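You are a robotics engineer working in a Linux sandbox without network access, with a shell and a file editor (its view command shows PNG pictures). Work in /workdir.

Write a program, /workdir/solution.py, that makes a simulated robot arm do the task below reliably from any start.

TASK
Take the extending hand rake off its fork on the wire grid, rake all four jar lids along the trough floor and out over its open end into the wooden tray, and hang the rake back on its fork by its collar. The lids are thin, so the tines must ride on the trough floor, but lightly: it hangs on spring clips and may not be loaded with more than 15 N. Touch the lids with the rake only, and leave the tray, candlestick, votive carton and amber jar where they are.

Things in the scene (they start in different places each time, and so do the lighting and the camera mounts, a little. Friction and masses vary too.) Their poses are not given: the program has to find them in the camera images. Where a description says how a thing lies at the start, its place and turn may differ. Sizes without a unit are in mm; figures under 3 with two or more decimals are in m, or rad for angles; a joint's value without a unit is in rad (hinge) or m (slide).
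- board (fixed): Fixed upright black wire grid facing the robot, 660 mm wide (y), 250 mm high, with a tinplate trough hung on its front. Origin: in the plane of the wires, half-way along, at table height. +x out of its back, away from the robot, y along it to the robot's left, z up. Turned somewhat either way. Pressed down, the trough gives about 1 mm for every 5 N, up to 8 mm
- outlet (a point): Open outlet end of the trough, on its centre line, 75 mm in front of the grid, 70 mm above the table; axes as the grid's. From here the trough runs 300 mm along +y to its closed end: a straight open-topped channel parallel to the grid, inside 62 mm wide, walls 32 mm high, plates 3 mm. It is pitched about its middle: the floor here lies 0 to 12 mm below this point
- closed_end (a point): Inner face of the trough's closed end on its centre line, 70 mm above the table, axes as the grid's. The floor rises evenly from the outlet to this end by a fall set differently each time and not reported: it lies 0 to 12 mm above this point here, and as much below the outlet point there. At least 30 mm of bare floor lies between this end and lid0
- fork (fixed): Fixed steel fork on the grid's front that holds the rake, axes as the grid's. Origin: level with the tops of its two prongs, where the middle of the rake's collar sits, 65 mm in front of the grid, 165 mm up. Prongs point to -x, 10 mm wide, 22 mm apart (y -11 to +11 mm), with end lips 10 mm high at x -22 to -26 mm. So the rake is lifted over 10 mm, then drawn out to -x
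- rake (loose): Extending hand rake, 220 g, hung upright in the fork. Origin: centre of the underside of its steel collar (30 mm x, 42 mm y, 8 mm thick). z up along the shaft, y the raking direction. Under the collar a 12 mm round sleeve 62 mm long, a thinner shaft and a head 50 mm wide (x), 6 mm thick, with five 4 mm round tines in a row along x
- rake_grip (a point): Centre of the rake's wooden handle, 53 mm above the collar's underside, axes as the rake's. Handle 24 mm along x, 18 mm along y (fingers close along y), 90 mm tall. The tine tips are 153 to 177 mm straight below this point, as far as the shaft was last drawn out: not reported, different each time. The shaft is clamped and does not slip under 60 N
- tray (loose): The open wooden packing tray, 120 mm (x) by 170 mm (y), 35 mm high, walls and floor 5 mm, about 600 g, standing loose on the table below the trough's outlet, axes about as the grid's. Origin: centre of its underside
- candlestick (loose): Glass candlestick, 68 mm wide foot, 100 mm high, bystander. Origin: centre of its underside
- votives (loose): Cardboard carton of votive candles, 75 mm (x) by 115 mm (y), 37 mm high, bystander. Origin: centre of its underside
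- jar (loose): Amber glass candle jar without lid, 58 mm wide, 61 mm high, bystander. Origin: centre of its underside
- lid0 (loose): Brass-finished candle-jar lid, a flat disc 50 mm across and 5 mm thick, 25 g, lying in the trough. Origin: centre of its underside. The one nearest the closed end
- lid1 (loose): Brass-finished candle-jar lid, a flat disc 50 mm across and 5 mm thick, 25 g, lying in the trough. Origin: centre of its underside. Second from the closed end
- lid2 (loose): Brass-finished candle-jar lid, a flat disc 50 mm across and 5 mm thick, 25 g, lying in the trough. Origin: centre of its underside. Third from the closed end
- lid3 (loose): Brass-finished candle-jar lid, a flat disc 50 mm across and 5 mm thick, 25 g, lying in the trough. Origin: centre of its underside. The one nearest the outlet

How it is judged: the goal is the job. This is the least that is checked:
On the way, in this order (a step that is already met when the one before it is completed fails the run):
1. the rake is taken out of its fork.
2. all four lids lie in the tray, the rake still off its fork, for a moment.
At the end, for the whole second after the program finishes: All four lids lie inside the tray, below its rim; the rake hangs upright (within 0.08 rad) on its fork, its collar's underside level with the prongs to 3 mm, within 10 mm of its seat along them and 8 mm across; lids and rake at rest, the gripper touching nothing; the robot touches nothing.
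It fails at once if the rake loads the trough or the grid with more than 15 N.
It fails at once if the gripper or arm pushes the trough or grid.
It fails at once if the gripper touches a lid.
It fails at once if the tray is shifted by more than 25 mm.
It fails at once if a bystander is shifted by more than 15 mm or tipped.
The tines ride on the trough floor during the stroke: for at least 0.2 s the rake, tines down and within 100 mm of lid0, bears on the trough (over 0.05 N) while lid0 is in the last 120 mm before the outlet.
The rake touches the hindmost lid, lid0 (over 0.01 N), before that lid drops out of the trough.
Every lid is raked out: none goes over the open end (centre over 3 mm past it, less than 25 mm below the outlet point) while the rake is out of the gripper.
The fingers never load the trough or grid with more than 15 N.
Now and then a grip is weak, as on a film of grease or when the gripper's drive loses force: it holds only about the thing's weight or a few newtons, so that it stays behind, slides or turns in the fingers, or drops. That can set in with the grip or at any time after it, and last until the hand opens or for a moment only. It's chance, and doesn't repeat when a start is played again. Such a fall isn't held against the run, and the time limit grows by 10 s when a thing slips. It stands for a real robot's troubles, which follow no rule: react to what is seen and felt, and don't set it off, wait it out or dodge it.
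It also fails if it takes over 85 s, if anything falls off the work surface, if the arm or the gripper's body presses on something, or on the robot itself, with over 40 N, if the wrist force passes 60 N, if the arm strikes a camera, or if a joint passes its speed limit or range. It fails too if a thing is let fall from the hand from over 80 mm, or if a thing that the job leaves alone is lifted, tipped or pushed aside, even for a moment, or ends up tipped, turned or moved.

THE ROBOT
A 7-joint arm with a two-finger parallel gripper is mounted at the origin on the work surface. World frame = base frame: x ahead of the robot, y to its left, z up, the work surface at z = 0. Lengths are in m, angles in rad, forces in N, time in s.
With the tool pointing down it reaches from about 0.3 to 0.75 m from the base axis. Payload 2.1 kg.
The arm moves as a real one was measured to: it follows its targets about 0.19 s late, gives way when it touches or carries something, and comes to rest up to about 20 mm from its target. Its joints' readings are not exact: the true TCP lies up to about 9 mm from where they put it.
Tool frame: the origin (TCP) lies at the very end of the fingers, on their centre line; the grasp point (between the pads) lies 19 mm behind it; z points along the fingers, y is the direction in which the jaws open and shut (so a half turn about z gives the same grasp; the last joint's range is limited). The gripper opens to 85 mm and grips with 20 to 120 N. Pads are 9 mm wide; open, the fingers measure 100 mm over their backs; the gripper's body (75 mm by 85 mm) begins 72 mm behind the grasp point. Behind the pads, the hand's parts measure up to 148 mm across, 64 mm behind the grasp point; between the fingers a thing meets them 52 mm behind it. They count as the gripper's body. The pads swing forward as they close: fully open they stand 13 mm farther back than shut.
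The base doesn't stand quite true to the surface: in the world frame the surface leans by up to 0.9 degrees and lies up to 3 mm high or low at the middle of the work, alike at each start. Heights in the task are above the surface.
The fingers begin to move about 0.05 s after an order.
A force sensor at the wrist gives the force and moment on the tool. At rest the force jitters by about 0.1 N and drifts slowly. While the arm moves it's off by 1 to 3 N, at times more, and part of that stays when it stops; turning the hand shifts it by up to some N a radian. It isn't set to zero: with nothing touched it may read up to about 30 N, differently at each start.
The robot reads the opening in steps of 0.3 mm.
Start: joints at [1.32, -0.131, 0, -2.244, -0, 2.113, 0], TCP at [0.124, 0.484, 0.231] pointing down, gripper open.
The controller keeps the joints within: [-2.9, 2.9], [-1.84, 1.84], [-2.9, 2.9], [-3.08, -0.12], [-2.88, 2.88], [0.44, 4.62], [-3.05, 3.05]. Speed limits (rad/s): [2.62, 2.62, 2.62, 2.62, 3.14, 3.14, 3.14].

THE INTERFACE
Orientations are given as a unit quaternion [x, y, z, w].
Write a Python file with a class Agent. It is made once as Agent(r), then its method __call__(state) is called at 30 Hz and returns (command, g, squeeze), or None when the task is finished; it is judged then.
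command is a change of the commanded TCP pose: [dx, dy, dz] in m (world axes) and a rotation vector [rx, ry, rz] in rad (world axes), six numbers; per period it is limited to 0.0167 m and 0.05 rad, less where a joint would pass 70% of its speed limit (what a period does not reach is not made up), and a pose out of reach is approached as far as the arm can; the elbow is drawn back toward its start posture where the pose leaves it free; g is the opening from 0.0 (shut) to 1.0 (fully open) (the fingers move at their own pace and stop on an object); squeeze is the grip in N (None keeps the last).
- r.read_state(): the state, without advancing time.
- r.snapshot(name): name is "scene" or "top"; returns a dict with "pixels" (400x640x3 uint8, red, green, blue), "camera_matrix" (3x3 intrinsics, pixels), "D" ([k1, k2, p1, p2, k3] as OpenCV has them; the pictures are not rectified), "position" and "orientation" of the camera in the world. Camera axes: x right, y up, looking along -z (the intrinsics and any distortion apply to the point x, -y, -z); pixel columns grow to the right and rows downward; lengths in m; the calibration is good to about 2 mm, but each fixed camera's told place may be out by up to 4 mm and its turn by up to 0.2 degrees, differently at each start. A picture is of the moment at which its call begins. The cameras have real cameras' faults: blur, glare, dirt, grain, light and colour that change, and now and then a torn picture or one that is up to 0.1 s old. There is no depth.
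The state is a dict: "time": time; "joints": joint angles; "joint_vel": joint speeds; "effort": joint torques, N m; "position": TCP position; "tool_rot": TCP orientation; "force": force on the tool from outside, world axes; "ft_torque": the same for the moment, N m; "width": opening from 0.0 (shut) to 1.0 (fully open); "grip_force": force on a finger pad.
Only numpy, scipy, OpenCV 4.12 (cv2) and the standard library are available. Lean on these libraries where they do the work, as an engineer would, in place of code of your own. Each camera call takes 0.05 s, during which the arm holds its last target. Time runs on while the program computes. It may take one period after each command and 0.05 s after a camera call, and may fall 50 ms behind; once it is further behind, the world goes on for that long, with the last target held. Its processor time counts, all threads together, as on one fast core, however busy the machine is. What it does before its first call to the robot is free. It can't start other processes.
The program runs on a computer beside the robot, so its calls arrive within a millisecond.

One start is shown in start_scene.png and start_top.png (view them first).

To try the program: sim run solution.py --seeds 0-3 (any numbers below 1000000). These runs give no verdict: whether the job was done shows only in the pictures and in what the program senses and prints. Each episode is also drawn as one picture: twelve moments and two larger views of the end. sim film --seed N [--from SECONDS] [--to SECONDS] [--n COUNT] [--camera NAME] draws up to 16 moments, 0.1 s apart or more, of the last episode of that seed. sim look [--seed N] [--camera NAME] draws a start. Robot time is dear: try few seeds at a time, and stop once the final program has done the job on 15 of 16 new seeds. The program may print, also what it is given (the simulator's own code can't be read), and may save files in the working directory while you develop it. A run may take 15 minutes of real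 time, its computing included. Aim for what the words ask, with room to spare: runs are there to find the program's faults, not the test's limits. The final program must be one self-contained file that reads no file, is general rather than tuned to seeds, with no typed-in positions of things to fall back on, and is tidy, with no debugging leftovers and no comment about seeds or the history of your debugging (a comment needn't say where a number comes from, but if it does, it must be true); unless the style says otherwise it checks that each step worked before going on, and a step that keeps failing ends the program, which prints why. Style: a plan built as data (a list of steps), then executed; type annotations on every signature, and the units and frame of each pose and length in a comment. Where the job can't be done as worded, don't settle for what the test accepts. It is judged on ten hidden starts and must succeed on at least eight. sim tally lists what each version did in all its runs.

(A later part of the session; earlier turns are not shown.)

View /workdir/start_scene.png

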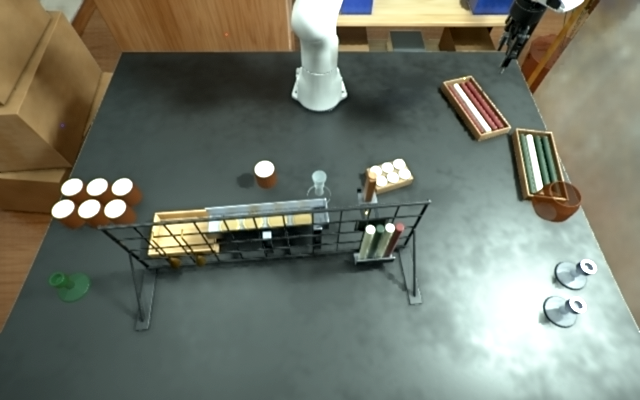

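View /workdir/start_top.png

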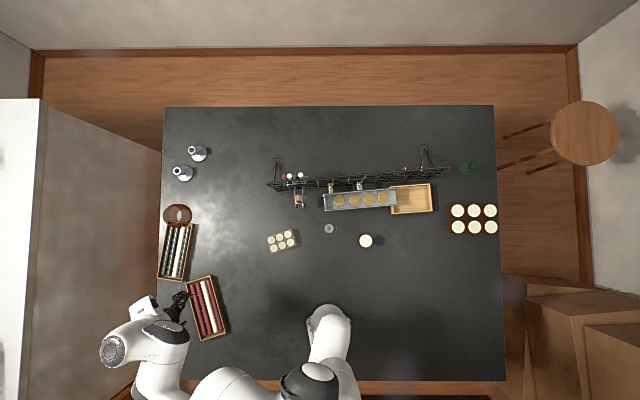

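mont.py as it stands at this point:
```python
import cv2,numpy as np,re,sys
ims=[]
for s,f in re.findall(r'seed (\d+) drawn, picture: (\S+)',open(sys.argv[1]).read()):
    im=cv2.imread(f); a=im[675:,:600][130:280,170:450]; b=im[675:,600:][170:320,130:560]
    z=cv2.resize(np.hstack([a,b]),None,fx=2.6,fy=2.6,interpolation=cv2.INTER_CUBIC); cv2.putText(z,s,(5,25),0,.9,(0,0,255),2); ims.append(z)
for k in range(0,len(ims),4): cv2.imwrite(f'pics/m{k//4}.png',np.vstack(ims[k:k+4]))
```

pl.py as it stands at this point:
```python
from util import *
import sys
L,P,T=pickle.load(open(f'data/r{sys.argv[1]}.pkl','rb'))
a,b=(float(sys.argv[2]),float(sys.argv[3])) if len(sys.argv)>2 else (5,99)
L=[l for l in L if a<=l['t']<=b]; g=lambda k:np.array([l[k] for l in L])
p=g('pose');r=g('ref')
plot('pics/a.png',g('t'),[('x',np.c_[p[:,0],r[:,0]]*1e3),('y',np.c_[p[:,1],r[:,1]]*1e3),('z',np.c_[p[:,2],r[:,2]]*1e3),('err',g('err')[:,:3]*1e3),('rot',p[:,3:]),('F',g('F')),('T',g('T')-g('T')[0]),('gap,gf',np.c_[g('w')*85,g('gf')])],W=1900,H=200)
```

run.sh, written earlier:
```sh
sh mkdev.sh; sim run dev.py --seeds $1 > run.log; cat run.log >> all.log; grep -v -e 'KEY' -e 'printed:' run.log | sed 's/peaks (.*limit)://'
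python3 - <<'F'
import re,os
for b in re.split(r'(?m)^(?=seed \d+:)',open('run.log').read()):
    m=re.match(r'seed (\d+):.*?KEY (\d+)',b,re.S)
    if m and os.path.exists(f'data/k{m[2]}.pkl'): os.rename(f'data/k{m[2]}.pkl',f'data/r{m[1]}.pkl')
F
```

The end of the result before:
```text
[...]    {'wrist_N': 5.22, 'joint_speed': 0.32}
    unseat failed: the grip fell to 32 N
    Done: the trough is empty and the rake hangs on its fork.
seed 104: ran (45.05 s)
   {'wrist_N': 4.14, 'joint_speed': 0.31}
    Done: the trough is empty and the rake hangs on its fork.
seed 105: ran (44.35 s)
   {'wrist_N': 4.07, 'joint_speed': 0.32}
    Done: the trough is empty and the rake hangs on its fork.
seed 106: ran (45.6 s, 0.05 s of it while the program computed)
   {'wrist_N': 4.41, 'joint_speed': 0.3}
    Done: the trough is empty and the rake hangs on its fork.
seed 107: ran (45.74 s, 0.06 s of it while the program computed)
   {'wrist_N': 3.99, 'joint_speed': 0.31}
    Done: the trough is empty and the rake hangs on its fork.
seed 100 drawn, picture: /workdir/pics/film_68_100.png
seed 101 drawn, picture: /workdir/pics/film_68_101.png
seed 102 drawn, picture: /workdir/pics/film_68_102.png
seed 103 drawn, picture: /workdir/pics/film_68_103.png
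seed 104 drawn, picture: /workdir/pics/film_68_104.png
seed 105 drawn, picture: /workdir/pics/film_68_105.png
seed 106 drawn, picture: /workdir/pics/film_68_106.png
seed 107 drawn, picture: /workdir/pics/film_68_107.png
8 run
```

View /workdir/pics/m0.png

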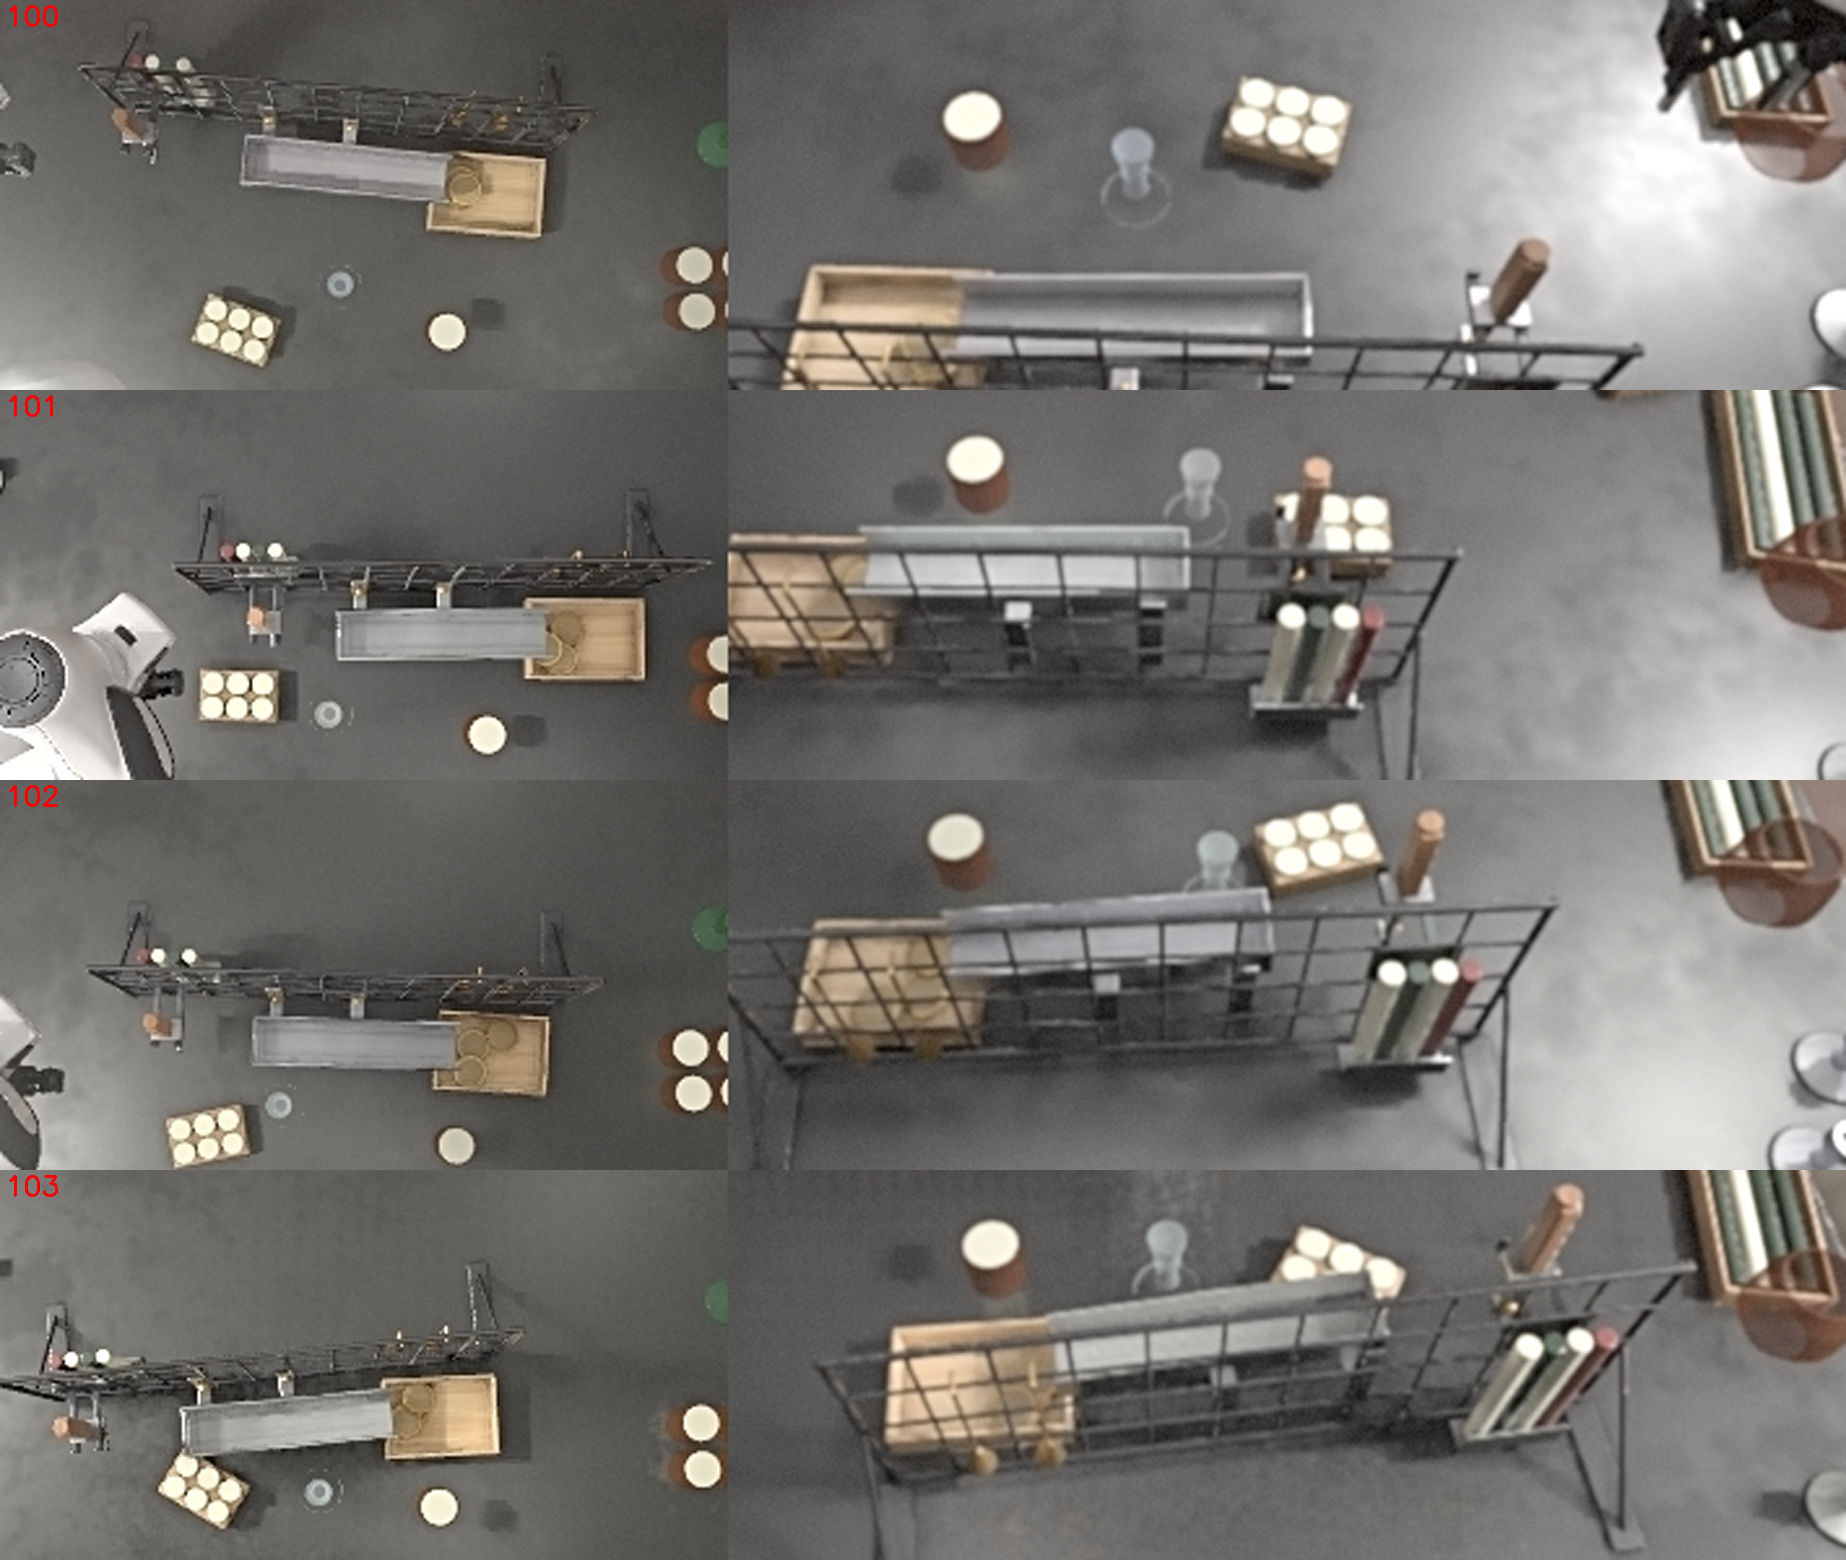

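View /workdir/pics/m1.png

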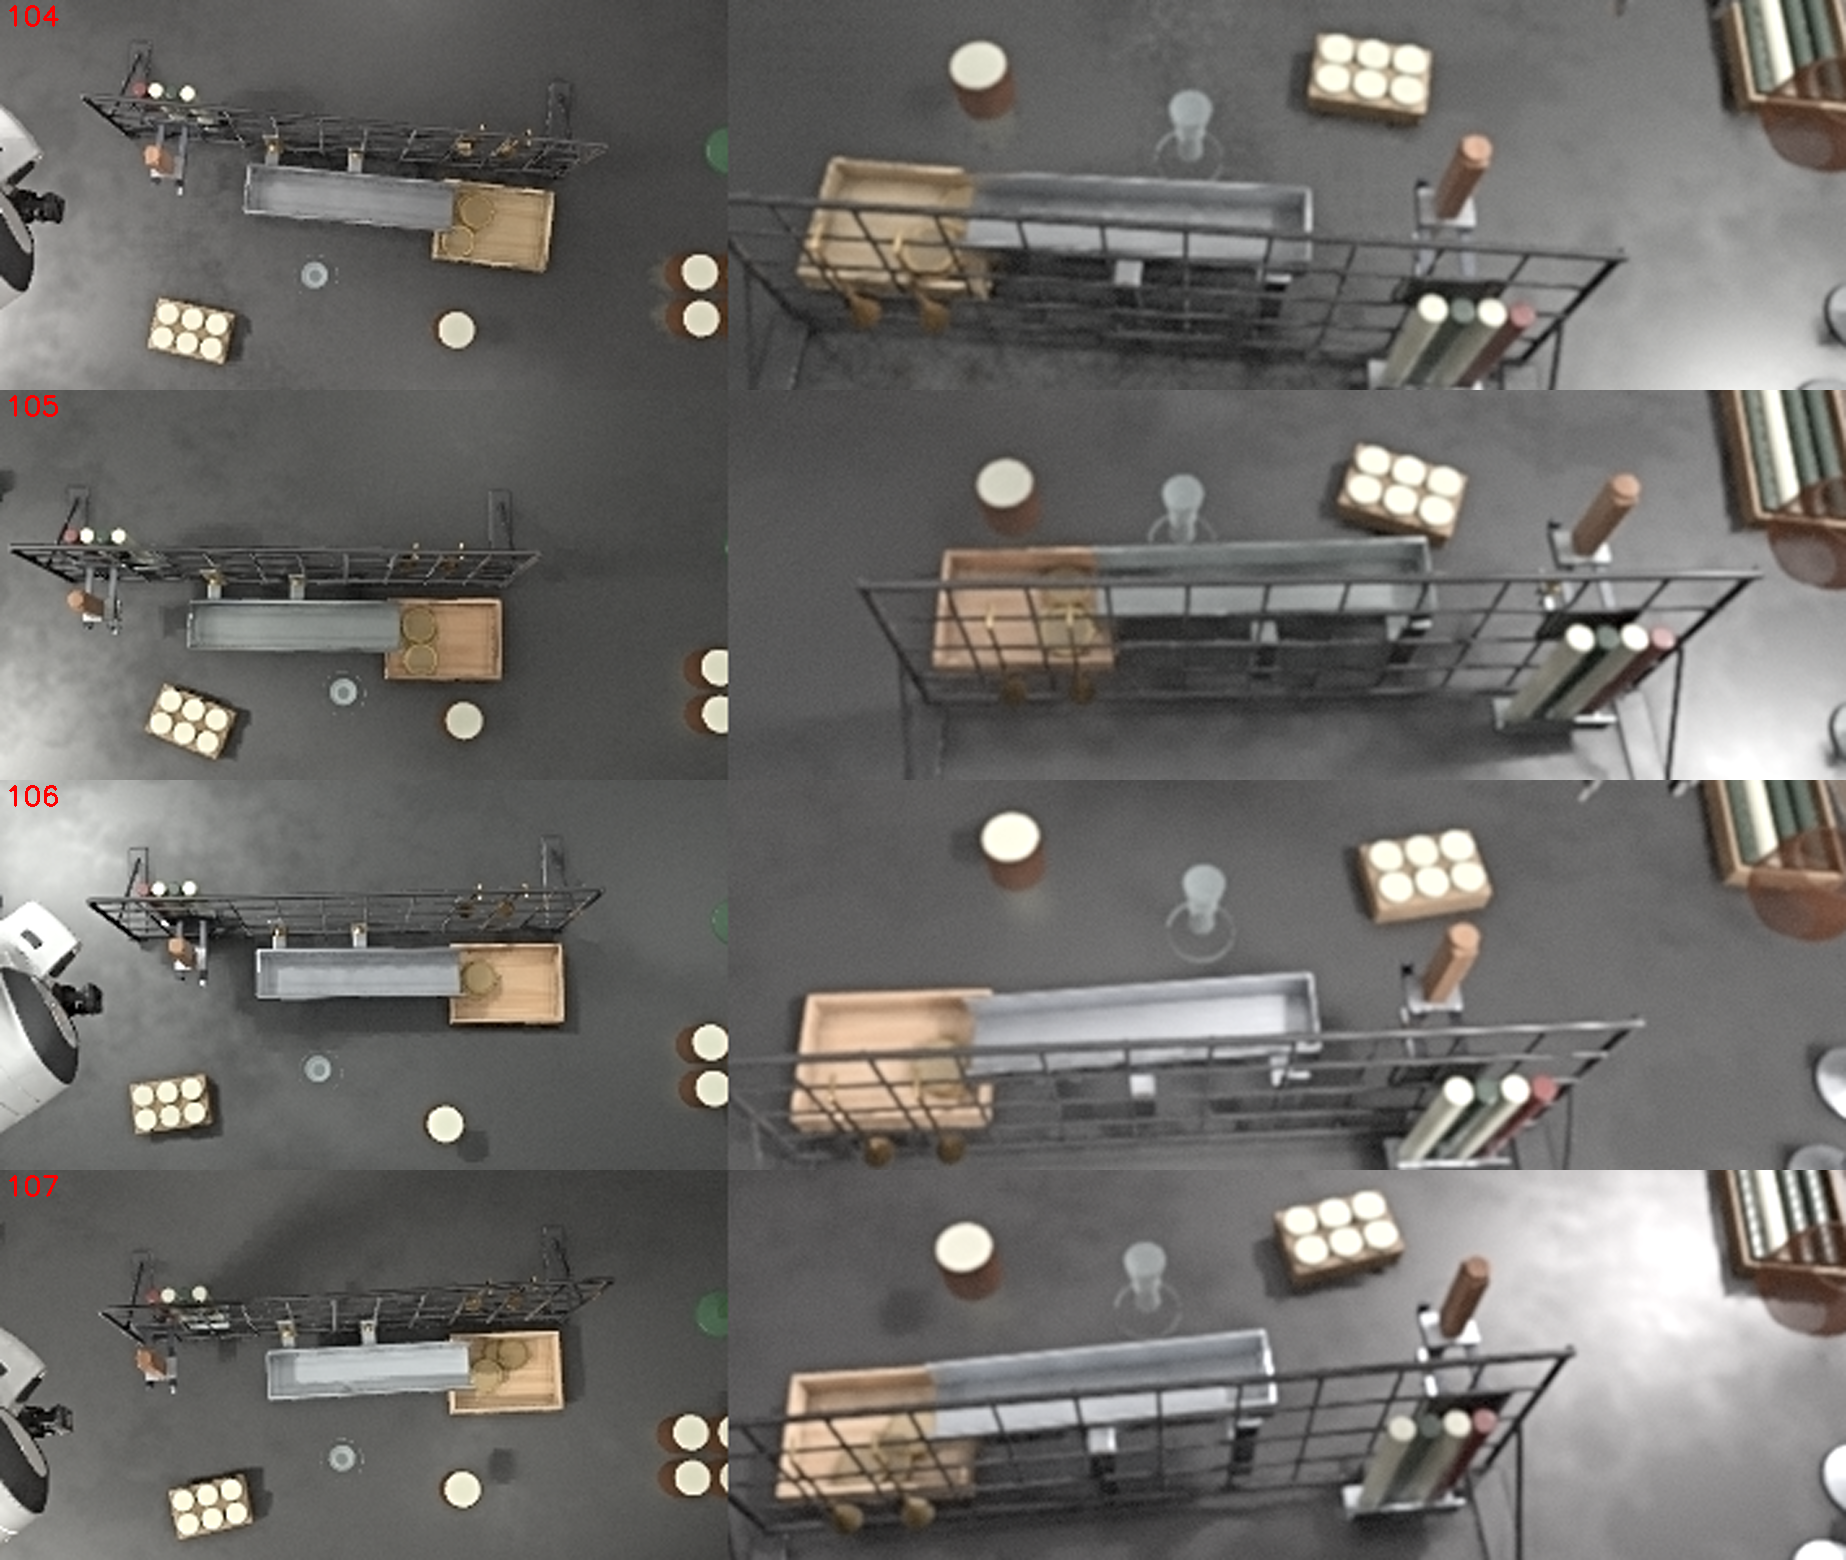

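```bash
cd /workdir; sim run solution.py --seeds 108-115 | tee f2.log | sed 's/peaks (.*limit)://' | grep -v -e printed: -e drawn; python3 mont.py f2.log; sim tally | tail -30
```

View /workdir/pics/m0.png

View /workdir/pics/m1.png

```text
seed 108: ran (46.9 s, 0.12 s of it while the program computed)
   {'wrist_N': 6.2, 'joint_speed': 0.3}
    Done: the trough is empty and the rake hangs on its fork.
seed 109: ran (45.62 s, 0.07 s of it while the program computed)
   {'wrist_N': 4.45, 'joint_speed': 0.31}
    Done: the trough is empty and the rake hangs on its fork.
seed 110: ran (45.54 s, 0.09 s of it while the program computed)
   {'wrist_N': 4.66, 'joint_speed': 0.32}
    Done: the trough is empty and the rake hangs on its fork.
seed 111: ran (45.43 s, 0.08 s of it while the program computed)
   {'wrist_N': 4.7, 'joint_speed': 0.32}
    Done: the trough is empty and the rake hangs on its fork.
seed 112: ran (45.64 s, 0.12 s of it while the program computed)
   {'wrist_N': 4.28, 'joint_speed': 0.32}
    Done: the trough is empty and the rake hangs on its fork.
seed 113: ran (57.47 s, 0.07 s of it while the program computed)
   {'wrist_N': 5.61, 'joint_speed': 0.3}
    feel_walls failed: the head is not between the walls
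    feel_walls failed: the head is not between the walls
    feel_walls failed: the head is not between the walls
    feel_walls failed: the head is not between the walls
    feel_walls failed: the rake's weight is not felt
    Giving up: feel_walls failed 5 times.
seed 114: ran (48.42 s, 0.13 s of it while the program computed)
   {'wrist_N': 4.73, 'joint_speed': 0.3}
    unseat failed: the grip fell to 49 N
    Done: the trough is empty and the rake hangs on its fork.
seed 115: ran (45.01 s, 0.09 s of it while the program computed)
   {'wrist_N': 5.23, 'joint_speed': 0.3}
    Done: the trough is empty and the rake hangs on its fork.
8 run
versions 1-1: 2 runs
version 2, grab.py: 16 runs, on seeds 0-15; peak wrist force 0 N, highest fall 0 mm, largest shift of a thing to be left alone 0 mm
version 3, e1.py: 2 runs, on seeds 0-1; peak wrist force 1 N, highest fall 0 mm, largest shift of a thing to be left alone 0 mm
version 4, e2.py: 1 runs, on seeds 0; peak wrist force 10 N, highest fall 0 mm, largest shift of a thing to be left alone 0 mm
version 5, dev.py: 8 runs, on seeds 0-7; peak wrist force 12 N, highest fall 22 mm, largest shift of a thing to be left alone 0 mm
version 6, dev.py: 4 runs, on seeds 0-3; peak wrist force 8 N, highest fall 20 mm, largest shift of a thing to be left alone 0 mm
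version 7, dev.py: 4 runs, on seeds 0-3; peak wrist force 7 N, highest fall 20 mm, largest shift of a thing to be left alone 0 mm
version 8, dev.py: 4 runs, on seeds 0-3; peak wrist force 5 N, highest fall 28 mm, largest shift of a thing to be left alone 0 mm
version 9, dev.py: 7 runs, on seeds 0-6; peak wrist force 7 N, highest fall 48 mm, largest shift of a thing to be left alone 1 mm
version 10, dev.py: 4 runs, on seeds 0,9,11,13; peak wrist force 10 N, highest fall 23 mm, largest shift of a thing to be left alone 0 mm
version 11, dev.py: 4 runs, on seeds 4,9,11,15; peak wrist force 8 N, highest fall 20 mm, largest shift of a thing to be left alone 0 mm
version 12, dev.py: 4 runs, on seeds 0,3-4,11; peak wrist force 5 N, highest fall 22 mm, largest shift of a thing to be left alone 0 mm
version 13, solution.py as it stands: 16 runs, on seeds 100-115; peak wrist force 6 N, highest fall 26 mm, largest shift of a thing to be left alone 0 mm
```

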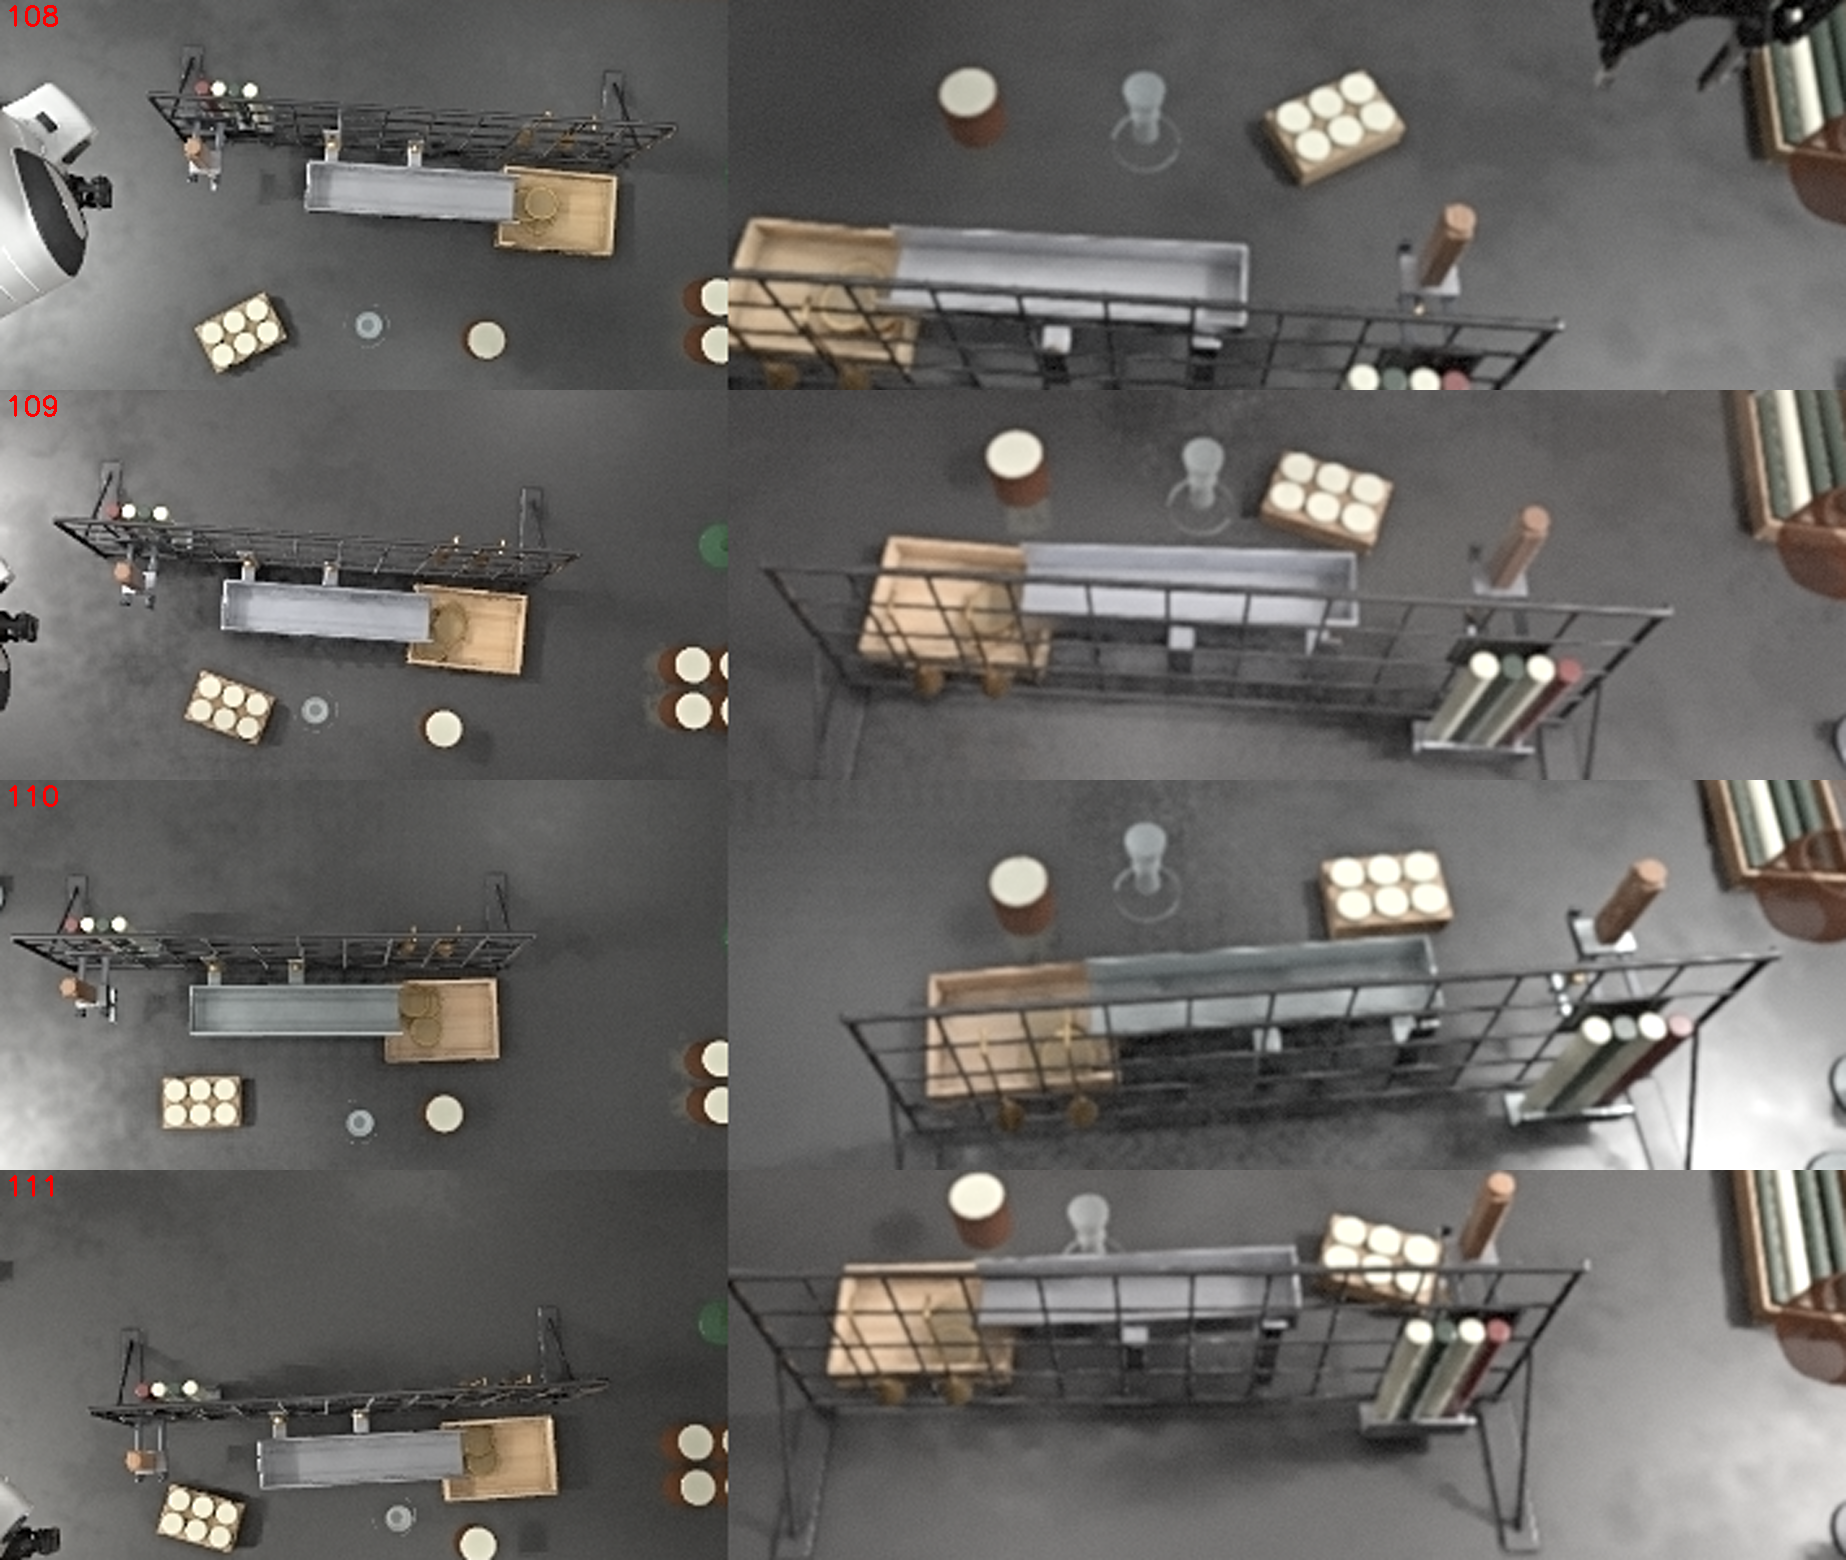

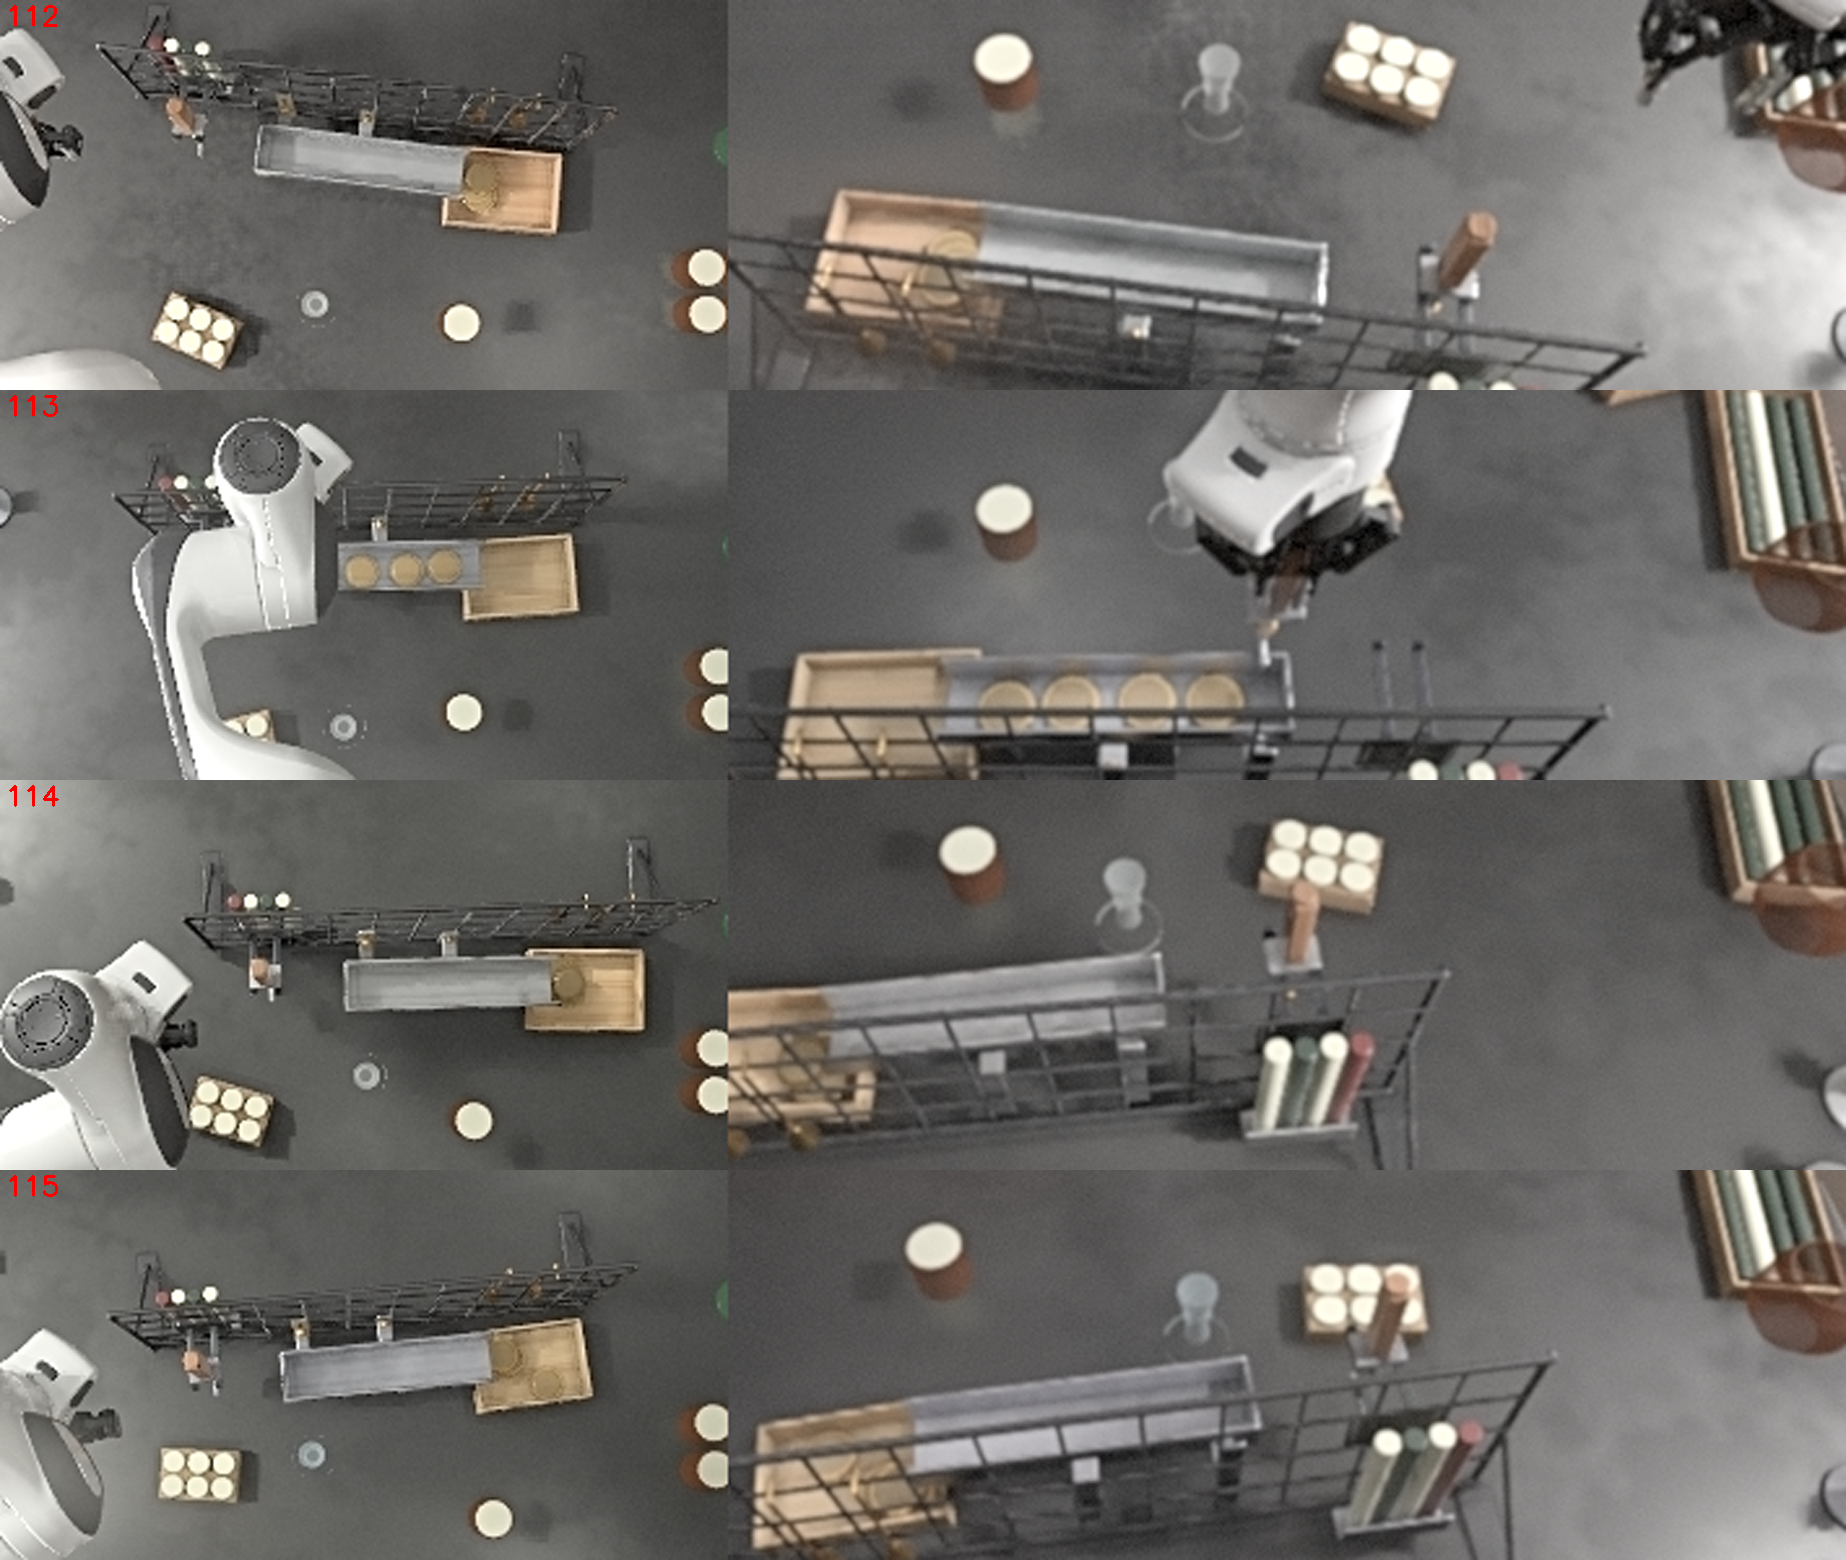

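```bash
cd /workdir; cp solution.py v13.py; bash run.sh 113 | cut -c1-250; python3 pl.py 113 17 45
```

View /workdir/pics/a.png

```text
seed 113: ran (44.1 s, 0.12 s of it while the program computed)
   {'wrist_N': 4.39, 'joint_speed': 0.3}
    Done: the trough is empty and the rake hangs on its fork.
    steps survey@0.0 find_rake@0.4 reach@0.9 grasp@4.4 unseat@8.2 feel_prongs@10.2 draw_out@12.8 carry_to_trough@13.9 touch_down@17.2 feel_walls@20.2 prove_grip@25.8 stroke@26.8 lift_out@28.9 carry_to_fork@29.9 check_trough@33.9 enter_fork@34.1 set_d
seed 113 drawn, picture: /workdir/pics/film_77_113.png
1 run
```

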